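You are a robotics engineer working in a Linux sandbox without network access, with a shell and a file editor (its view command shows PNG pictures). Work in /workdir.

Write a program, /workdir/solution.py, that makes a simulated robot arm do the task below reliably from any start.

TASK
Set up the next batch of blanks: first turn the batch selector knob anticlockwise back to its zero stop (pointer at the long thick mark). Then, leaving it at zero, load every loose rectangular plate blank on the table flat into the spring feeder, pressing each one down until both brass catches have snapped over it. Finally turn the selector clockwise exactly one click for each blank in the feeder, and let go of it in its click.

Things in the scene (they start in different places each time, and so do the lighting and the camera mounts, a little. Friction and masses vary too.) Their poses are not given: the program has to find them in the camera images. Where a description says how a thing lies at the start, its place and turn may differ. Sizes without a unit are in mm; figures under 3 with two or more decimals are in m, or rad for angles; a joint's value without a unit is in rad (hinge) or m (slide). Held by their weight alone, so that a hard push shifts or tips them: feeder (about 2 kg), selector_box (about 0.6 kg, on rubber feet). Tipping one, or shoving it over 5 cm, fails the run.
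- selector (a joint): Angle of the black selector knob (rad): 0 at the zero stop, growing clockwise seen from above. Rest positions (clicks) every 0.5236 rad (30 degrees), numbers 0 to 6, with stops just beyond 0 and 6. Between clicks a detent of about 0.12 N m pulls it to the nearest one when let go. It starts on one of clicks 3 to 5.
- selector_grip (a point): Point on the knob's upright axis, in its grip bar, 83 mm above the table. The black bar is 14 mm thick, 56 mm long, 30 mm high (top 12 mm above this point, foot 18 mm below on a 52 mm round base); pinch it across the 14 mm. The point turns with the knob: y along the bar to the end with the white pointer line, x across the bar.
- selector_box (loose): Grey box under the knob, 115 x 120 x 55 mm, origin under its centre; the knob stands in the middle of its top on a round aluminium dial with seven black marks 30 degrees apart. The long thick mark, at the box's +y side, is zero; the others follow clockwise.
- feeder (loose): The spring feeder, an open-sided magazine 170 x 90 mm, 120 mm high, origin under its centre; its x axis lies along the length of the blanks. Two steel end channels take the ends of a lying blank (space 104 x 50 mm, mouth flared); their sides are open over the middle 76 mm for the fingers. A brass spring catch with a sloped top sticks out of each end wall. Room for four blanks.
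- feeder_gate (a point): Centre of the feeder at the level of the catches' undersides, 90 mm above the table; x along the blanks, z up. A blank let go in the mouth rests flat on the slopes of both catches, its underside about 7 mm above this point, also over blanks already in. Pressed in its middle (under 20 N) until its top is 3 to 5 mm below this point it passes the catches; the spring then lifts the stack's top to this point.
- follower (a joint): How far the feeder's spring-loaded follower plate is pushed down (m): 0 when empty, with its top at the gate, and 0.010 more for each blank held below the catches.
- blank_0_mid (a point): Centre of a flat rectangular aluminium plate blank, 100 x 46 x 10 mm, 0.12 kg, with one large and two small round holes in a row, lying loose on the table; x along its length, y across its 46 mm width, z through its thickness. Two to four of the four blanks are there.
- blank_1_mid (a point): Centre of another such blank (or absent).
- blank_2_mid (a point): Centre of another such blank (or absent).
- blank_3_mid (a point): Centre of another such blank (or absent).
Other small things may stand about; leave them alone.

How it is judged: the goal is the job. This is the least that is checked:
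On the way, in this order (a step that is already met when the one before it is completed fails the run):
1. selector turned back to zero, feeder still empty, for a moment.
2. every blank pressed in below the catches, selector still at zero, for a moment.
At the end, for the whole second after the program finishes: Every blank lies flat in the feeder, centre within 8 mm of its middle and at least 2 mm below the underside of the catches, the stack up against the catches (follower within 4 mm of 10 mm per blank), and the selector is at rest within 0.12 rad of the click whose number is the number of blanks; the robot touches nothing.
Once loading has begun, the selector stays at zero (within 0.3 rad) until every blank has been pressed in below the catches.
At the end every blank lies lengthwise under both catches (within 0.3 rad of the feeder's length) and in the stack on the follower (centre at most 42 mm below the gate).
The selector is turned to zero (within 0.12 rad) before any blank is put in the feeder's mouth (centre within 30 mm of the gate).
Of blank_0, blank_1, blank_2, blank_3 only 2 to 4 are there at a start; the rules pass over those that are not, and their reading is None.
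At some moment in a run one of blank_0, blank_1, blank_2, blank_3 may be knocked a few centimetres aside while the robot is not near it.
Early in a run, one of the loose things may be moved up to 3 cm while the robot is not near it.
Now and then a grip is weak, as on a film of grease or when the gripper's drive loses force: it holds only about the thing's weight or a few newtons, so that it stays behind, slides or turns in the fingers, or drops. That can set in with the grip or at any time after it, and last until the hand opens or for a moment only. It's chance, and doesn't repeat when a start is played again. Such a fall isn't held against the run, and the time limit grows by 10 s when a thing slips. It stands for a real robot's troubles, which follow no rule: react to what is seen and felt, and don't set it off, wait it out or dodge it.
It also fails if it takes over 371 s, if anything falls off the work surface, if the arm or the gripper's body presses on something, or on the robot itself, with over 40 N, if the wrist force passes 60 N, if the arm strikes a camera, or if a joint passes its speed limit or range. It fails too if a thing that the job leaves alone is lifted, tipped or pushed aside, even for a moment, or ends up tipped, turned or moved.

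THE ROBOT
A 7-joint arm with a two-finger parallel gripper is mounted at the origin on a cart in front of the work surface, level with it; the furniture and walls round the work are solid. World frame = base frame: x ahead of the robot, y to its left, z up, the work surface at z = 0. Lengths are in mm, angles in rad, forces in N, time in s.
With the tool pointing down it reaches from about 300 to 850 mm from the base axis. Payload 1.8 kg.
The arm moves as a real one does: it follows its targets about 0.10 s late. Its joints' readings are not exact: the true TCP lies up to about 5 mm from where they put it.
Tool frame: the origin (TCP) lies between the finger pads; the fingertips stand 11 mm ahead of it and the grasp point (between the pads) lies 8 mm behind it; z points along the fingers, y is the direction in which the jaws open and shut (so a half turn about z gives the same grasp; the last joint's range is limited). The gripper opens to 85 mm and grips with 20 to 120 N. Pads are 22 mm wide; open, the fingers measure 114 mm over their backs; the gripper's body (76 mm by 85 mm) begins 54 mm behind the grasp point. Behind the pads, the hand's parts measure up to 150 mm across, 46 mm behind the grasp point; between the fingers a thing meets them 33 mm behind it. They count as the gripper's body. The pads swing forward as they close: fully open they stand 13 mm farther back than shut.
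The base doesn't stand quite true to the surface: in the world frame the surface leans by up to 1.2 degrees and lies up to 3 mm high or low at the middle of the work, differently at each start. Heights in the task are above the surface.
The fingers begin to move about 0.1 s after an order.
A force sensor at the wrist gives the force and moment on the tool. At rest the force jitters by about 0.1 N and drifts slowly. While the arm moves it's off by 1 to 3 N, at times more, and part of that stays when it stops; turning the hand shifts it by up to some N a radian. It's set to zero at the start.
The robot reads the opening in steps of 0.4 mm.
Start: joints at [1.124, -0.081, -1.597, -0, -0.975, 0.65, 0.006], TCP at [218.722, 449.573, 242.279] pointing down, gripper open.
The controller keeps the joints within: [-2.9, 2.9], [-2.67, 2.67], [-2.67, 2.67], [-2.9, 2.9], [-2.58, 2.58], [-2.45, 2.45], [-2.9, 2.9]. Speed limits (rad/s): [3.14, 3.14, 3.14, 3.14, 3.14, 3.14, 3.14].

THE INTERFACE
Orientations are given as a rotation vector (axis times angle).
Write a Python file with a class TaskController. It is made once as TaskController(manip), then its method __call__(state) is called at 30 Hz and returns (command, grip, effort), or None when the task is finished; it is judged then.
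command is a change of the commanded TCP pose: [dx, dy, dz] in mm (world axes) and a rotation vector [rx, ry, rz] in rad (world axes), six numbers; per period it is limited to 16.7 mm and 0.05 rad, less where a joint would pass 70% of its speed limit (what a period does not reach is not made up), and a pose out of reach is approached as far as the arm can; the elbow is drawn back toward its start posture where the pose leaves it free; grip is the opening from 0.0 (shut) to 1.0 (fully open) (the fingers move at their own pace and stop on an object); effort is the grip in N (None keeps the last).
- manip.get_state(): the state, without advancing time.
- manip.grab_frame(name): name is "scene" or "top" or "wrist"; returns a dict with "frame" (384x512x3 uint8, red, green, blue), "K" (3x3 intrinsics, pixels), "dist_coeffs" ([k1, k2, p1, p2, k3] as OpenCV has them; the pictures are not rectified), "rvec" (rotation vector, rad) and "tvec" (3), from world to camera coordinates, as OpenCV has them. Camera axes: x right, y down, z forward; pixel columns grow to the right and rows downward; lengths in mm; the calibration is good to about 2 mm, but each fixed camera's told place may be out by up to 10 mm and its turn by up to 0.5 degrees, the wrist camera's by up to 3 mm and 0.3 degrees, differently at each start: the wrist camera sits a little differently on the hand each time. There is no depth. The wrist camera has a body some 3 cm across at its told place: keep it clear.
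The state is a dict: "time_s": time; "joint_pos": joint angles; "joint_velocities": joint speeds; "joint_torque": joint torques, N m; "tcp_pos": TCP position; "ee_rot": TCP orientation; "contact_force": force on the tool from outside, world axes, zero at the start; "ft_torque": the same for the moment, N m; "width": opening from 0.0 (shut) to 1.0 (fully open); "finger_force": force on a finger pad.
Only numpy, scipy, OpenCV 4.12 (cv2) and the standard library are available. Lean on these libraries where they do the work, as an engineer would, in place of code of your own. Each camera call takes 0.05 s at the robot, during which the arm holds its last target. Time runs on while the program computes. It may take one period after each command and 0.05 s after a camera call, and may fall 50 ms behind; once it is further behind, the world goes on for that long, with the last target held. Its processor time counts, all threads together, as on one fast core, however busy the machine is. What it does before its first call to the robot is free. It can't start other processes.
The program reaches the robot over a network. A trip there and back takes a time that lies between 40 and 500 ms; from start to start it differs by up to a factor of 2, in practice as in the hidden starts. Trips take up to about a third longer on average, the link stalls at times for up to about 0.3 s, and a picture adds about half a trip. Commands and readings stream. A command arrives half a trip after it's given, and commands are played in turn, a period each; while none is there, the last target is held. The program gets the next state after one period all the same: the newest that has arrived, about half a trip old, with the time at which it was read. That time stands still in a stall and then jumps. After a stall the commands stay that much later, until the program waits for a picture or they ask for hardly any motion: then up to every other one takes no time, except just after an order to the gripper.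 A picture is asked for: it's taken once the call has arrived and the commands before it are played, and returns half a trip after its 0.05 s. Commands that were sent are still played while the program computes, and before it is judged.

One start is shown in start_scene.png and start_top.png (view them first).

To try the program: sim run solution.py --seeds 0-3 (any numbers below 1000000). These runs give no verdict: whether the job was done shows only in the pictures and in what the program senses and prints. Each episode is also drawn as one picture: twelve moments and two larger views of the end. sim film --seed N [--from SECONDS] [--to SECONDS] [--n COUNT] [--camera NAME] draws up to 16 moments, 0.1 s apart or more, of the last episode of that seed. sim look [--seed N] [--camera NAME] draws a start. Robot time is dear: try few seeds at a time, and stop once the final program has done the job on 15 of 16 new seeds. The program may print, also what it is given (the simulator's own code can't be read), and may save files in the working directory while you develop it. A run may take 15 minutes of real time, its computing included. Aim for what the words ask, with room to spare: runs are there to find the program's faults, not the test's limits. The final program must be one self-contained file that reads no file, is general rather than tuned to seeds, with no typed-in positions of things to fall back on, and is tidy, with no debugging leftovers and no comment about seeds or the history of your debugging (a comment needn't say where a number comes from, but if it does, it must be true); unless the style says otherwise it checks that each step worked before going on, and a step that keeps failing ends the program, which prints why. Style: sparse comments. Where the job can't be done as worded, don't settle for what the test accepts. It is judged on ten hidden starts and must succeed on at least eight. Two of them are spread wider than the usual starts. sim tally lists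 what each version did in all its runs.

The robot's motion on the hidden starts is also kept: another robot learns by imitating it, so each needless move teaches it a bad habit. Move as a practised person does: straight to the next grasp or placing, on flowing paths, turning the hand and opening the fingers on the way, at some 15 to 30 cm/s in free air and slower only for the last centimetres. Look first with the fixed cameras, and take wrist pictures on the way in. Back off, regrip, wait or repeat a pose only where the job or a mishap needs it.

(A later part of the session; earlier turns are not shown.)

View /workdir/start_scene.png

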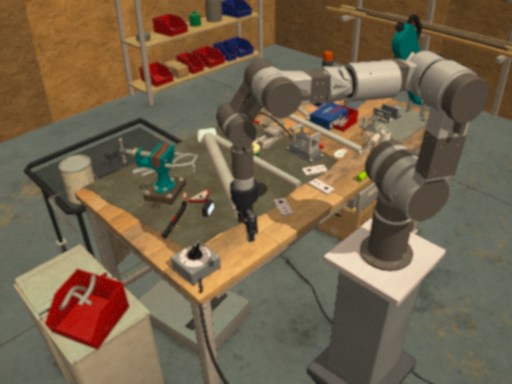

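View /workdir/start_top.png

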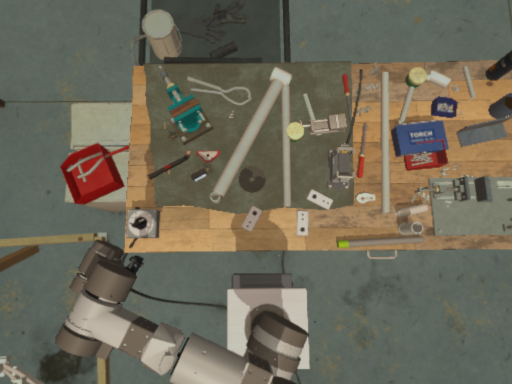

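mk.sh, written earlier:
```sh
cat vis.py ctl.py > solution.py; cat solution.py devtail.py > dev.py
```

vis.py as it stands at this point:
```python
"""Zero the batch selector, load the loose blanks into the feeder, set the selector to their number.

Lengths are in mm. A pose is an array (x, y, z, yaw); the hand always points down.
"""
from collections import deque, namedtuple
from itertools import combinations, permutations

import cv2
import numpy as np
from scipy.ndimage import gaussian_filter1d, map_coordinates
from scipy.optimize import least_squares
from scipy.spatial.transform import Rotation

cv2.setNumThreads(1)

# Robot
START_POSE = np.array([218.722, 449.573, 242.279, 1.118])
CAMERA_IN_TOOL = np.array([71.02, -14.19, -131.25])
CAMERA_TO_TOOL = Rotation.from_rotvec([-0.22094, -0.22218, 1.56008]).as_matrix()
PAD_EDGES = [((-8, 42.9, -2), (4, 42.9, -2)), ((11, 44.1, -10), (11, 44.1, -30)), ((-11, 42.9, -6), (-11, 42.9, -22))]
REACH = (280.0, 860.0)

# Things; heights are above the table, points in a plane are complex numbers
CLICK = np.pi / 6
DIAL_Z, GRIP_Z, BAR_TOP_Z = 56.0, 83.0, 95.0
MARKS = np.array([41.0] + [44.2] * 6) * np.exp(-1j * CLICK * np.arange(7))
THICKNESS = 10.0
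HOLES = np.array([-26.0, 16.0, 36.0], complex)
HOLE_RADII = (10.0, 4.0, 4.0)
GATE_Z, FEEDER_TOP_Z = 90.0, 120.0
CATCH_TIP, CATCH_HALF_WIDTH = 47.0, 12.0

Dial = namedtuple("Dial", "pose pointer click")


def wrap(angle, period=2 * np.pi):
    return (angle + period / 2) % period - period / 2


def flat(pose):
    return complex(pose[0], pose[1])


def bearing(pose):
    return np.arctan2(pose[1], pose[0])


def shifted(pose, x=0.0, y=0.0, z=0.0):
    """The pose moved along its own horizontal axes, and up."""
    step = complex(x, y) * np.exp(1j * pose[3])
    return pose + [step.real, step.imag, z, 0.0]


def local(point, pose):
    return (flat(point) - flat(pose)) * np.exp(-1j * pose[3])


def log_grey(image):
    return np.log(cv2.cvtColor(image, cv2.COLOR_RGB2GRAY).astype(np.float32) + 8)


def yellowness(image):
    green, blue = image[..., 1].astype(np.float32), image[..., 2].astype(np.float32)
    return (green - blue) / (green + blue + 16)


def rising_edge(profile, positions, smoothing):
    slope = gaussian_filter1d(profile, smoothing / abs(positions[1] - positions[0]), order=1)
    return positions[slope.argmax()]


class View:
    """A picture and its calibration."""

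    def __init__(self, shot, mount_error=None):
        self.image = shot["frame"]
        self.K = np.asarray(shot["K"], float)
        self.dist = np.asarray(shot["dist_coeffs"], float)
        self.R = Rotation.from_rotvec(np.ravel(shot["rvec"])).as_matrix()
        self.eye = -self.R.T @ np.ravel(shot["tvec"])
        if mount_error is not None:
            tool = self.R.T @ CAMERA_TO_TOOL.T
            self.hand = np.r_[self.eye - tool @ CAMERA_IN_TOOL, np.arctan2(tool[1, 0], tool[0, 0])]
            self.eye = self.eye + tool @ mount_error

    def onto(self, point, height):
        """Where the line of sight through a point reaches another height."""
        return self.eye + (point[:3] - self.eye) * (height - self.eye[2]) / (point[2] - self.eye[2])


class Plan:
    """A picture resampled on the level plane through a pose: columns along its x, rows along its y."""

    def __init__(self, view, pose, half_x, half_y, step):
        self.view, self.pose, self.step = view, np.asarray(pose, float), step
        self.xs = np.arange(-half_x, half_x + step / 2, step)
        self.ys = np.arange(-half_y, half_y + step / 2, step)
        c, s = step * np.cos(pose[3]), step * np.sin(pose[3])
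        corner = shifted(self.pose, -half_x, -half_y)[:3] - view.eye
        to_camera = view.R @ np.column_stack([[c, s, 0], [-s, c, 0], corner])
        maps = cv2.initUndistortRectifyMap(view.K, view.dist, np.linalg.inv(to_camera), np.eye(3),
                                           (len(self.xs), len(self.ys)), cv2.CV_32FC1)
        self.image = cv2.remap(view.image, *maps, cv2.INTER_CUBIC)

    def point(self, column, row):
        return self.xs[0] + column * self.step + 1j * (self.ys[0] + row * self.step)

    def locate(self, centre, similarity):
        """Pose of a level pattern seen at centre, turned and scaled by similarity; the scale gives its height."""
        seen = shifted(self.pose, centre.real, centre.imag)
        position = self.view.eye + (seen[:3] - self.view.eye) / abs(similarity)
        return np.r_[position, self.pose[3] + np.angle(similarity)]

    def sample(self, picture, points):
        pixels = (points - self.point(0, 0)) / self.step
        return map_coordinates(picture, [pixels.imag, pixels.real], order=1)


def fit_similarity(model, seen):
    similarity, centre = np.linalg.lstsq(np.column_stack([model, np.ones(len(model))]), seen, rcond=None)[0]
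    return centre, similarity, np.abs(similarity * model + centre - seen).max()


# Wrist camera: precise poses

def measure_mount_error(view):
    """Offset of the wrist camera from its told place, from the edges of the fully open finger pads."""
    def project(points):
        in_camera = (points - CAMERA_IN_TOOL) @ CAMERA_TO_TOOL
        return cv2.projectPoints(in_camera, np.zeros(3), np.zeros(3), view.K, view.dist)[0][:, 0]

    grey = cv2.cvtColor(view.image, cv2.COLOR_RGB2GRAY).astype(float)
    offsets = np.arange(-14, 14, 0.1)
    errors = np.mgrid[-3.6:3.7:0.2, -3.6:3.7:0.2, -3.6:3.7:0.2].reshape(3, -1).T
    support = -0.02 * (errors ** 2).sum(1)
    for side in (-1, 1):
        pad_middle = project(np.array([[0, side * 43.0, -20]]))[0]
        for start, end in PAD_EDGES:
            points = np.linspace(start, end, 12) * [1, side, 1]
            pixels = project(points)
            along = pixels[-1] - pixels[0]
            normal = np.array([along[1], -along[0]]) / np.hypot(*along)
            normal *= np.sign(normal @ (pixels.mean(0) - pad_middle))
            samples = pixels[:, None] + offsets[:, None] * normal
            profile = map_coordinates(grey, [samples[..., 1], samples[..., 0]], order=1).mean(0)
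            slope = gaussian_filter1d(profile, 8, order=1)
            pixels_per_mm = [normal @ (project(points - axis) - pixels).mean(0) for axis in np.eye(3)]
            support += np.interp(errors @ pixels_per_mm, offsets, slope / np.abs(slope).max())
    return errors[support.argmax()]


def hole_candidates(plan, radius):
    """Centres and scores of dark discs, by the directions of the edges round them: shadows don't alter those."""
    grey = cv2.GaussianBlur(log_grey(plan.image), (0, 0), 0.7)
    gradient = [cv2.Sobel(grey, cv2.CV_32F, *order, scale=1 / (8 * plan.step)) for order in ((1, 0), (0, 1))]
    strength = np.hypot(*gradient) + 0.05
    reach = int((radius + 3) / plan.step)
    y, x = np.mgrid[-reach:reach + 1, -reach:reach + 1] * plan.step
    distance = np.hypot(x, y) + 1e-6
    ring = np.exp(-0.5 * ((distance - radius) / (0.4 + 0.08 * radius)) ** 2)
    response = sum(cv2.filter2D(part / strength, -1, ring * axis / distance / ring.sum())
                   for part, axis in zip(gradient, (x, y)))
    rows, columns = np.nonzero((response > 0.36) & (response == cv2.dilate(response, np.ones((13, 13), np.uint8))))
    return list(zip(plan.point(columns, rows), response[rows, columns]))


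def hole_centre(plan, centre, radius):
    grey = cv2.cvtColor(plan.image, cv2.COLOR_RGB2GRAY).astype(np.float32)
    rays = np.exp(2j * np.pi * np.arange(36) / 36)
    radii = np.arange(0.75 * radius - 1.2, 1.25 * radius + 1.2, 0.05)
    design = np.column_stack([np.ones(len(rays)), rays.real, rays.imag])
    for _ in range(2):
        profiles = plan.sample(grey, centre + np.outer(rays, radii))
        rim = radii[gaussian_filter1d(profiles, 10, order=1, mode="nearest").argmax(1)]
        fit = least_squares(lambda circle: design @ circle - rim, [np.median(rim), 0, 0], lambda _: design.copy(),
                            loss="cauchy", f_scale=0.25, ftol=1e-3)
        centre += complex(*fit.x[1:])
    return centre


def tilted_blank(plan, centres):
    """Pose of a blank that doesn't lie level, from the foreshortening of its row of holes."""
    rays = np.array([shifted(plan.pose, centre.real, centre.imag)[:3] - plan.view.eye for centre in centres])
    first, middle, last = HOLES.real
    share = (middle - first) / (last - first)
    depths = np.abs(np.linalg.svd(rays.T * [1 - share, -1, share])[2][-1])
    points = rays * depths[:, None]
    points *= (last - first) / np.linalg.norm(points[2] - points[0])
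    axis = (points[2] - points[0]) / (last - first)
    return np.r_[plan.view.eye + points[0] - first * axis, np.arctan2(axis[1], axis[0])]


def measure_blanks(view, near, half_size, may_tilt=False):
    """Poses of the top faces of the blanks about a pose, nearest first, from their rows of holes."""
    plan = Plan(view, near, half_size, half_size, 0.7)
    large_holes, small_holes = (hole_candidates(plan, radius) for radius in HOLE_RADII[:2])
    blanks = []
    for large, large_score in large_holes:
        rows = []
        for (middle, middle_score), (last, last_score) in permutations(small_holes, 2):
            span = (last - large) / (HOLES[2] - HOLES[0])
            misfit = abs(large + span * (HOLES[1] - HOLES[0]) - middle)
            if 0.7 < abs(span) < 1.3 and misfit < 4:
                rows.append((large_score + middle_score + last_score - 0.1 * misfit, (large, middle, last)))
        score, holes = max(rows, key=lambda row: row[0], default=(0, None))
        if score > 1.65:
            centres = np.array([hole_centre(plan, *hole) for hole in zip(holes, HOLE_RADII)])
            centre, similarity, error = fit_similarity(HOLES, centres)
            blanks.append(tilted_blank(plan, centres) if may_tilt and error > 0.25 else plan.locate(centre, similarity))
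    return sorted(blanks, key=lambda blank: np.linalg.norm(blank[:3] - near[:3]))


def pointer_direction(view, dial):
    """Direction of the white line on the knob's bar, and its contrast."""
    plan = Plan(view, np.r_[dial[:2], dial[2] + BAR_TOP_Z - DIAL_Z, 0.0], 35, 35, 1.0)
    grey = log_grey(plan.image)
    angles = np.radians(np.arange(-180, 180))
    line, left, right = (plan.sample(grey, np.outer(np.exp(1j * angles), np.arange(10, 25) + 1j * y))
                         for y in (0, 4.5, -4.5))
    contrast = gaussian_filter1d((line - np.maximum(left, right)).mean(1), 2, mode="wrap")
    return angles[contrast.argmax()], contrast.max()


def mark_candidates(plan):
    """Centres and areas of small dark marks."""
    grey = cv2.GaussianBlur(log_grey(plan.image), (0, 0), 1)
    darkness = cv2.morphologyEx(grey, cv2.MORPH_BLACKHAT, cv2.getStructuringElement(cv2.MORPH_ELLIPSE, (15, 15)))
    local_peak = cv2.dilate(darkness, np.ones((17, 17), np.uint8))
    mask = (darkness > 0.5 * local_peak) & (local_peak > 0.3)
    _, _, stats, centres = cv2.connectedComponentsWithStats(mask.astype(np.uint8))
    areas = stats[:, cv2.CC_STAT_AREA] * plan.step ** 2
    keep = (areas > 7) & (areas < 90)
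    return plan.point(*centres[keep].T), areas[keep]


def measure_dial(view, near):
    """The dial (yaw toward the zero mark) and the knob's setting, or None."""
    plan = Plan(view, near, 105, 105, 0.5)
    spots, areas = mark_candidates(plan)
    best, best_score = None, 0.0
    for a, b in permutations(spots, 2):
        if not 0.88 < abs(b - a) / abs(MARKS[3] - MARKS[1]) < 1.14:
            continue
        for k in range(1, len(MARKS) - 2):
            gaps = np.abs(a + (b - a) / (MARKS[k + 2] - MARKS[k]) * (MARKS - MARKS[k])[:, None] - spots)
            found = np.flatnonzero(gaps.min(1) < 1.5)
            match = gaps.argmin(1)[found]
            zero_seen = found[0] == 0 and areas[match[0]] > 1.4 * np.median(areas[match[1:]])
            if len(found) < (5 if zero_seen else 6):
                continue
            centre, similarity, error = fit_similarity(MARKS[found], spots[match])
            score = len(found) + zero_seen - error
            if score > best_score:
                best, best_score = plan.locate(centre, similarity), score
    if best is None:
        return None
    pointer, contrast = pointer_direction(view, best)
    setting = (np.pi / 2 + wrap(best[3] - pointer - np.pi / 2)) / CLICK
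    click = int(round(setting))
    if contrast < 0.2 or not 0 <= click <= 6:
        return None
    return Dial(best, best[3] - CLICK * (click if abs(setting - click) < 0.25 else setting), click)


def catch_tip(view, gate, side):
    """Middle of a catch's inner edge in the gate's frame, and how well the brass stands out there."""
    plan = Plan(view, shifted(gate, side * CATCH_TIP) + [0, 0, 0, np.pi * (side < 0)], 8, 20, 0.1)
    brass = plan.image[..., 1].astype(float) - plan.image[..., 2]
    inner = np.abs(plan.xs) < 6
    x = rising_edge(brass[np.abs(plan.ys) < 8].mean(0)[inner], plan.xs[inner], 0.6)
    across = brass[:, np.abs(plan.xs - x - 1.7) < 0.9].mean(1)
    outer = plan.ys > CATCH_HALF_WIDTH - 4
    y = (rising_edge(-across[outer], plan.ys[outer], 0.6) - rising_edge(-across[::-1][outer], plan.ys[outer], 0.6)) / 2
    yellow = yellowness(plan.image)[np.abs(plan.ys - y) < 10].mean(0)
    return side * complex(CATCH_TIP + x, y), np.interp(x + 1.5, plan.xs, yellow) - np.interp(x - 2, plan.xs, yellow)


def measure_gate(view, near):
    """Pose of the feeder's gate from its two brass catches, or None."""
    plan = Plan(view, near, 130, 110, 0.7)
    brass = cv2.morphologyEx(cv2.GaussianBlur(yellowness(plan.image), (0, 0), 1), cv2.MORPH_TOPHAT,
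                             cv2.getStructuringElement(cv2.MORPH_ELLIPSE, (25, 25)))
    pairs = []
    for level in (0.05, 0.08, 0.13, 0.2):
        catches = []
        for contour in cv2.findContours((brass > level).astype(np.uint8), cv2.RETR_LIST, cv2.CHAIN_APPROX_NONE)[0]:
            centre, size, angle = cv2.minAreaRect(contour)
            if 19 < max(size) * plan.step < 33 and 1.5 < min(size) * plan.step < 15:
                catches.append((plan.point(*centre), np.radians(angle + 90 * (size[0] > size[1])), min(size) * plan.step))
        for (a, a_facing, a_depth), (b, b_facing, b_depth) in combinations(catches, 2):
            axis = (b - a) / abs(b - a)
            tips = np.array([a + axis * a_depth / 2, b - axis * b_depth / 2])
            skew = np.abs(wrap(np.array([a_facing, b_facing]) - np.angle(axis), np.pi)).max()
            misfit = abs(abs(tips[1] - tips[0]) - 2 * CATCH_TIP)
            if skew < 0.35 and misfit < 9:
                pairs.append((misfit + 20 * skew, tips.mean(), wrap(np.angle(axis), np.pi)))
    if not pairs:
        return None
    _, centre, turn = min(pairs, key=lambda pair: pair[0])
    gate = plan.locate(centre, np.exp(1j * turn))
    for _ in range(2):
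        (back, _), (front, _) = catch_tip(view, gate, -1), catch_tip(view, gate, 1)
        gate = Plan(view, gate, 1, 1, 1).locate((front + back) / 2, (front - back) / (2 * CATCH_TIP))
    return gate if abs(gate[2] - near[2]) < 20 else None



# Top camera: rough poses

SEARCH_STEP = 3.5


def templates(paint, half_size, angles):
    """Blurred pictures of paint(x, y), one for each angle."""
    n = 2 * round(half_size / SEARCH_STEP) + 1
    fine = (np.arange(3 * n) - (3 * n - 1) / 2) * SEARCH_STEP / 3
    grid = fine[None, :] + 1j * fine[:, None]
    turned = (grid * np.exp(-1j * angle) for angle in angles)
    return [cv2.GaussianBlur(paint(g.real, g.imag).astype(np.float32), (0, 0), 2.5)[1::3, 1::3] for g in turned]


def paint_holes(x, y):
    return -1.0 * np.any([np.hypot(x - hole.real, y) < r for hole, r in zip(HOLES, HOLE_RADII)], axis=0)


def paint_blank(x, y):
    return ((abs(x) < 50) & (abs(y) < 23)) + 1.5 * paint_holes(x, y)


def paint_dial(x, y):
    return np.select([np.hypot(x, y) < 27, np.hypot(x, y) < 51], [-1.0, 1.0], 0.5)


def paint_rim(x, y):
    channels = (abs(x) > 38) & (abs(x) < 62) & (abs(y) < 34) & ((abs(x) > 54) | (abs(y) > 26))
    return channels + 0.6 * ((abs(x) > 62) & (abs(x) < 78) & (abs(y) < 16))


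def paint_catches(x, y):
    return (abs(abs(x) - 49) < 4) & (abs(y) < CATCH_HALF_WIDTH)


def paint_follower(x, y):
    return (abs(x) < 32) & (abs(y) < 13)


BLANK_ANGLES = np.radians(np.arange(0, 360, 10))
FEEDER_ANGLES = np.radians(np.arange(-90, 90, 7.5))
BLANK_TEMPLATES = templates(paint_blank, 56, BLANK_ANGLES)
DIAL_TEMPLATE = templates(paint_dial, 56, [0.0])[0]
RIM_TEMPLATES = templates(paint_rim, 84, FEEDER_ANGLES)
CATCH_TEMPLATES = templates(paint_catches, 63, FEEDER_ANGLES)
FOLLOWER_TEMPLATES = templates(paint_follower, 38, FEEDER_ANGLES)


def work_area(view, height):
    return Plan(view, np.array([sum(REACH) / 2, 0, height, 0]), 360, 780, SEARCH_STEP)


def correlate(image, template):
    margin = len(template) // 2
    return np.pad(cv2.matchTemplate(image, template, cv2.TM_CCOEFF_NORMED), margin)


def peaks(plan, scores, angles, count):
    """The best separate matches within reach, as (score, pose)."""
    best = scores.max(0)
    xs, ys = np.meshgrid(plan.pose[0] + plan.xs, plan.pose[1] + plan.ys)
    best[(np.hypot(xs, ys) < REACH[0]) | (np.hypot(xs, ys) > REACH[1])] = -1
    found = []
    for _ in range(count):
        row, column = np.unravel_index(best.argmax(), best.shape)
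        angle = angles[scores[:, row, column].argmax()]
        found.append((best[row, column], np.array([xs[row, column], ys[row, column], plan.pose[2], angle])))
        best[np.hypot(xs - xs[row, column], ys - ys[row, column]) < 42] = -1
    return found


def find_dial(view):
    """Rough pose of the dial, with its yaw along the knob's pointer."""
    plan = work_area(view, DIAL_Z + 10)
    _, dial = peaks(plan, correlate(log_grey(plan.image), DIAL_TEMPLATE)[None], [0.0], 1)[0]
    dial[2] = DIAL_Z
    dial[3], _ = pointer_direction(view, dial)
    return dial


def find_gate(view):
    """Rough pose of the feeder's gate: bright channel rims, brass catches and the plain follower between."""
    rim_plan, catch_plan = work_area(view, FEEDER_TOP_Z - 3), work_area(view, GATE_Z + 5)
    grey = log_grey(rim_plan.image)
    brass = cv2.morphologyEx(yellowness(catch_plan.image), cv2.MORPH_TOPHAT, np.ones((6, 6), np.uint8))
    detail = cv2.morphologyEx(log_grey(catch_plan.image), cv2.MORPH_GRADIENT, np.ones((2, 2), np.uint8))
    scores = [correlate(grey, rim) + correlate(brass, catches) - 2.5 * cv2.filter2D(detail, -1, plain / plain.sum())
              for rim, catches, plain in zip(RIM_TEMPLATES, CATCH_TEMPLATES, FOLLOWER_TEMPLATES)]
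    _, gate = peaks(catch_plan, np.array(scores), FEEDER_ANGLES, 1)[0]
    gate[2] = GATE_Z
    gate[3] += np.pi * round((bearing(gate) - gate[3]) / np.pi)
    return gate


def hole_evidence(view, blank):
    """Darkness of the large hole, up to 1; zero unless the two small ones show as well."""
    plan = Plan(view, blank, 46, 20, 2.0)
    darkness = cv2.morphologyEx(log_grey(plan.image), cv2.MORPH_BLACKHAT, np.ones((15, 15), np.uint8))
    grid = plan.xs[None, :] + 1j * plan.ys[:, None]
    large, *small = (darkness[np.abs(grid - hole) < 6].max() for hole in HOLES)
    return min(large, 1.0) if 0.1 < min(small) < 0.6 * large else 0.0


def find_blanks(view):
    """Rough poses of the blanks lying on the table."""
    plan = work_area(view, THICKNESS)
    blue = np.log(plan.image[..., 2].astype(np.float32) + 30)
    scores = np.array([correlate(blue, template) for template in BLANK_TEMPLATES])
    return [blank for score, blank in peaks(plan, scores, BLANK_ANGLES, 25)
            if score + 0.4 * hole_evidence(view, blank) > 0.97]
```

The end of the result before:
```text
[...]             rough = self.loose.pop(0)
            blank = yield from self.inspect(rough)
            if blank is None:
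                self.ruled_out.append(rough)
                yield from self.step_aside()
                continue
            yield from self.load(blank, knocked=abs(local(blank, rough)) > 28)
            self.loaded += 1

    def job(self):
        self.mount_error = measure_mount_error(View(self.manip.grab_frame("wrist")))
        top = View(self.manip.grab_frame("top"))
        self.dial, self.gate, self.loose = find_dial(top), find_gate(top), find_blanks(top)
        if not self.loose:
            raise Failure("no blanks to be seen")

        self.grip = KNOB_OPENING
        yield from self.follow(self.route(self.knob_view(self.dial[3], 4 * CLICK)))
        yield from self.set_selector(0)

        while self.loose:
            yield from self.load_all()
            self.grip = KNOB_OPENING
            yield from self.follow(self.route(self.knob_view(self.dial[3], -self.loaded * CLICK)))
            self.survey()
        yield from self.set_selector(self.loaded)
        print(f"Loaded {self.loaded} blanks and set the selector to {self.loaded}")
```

```bash
cd /workdir; python3 - <<'E'
s=open('vis.py').read()
s=s.replace("""                catches.append((plan.point(*centre), np.radians(angle + 90 * (size[0] > size[1])), min(size) * plan.step))""","""                facing = np.radians(angle + 90 * (size[0] > size[1]))
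                catches.append((plan.point(*centre), facing, min(size) * plan.step))""")
open('vis.py','w').write(s)
E
sh mk.sh; (cat dev.py droptail.py; echo "DIST=[75,35,15,55]") > drop.py; time sim run drop.py --seeds 16-17
```

```text
seed 16: ran (23.98 s, 1.29 s of it while the program computed)
  peaks (forces smoothed over 0.04 s; joint_speed as a share of its limit): {'wrist_N': 7.94, 'joint_speed': 0.39}
  printed:
    KEY 1348.679 [ 1.  -0.2  1.6]
    DROP at 13.2833 (-47.88525674426075+54.62727018801737j) [ 555.75 -123.81  173.54   -0.13]
    The blank is not in the feeder yet; picking it up again
    Giving up: a dropped blank cannot be found
seed 17: ran (72.6 s, 1.76 s of it while the program computed)
  peaks (forces smoothed over 0.04 s; joint_speed as a share of its limit): {'wrist_N': 8.63, 'joint_speed': 0.47}
  printed:
    KEY 1315.166 [-2.  -0.2  2.2]
    DROP at 16.2 (-26.588551072959785+47.27469691240277j) [ 578.22 -257.62  157.61   -0.1 ]
    The blank is not in the feeder yet; picking it up again
    DROP at 36.2417 (-63.95198702210629+35.85087462598548j) [ 540.49 -264.2   141.66    0.11]
    The blank is not in the feeder yet; picking it up again
    DROP at 62.9333 (-20.748629225287097+22.566668741091448j) [ 582.27 -281.18  141.84   -0.09]
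    The blank is not in the feeder yet; picking it up again
    Giving up: a dropped blank cannot be found
seed 16 drawn, picture: /workdir/pics/film_38_16.png
seed 17 drawn, picture: /workdir/pics/film_38_17.png
2 run

real	5m33.598s
user	0m0.049s
sys	0m0.013s
```

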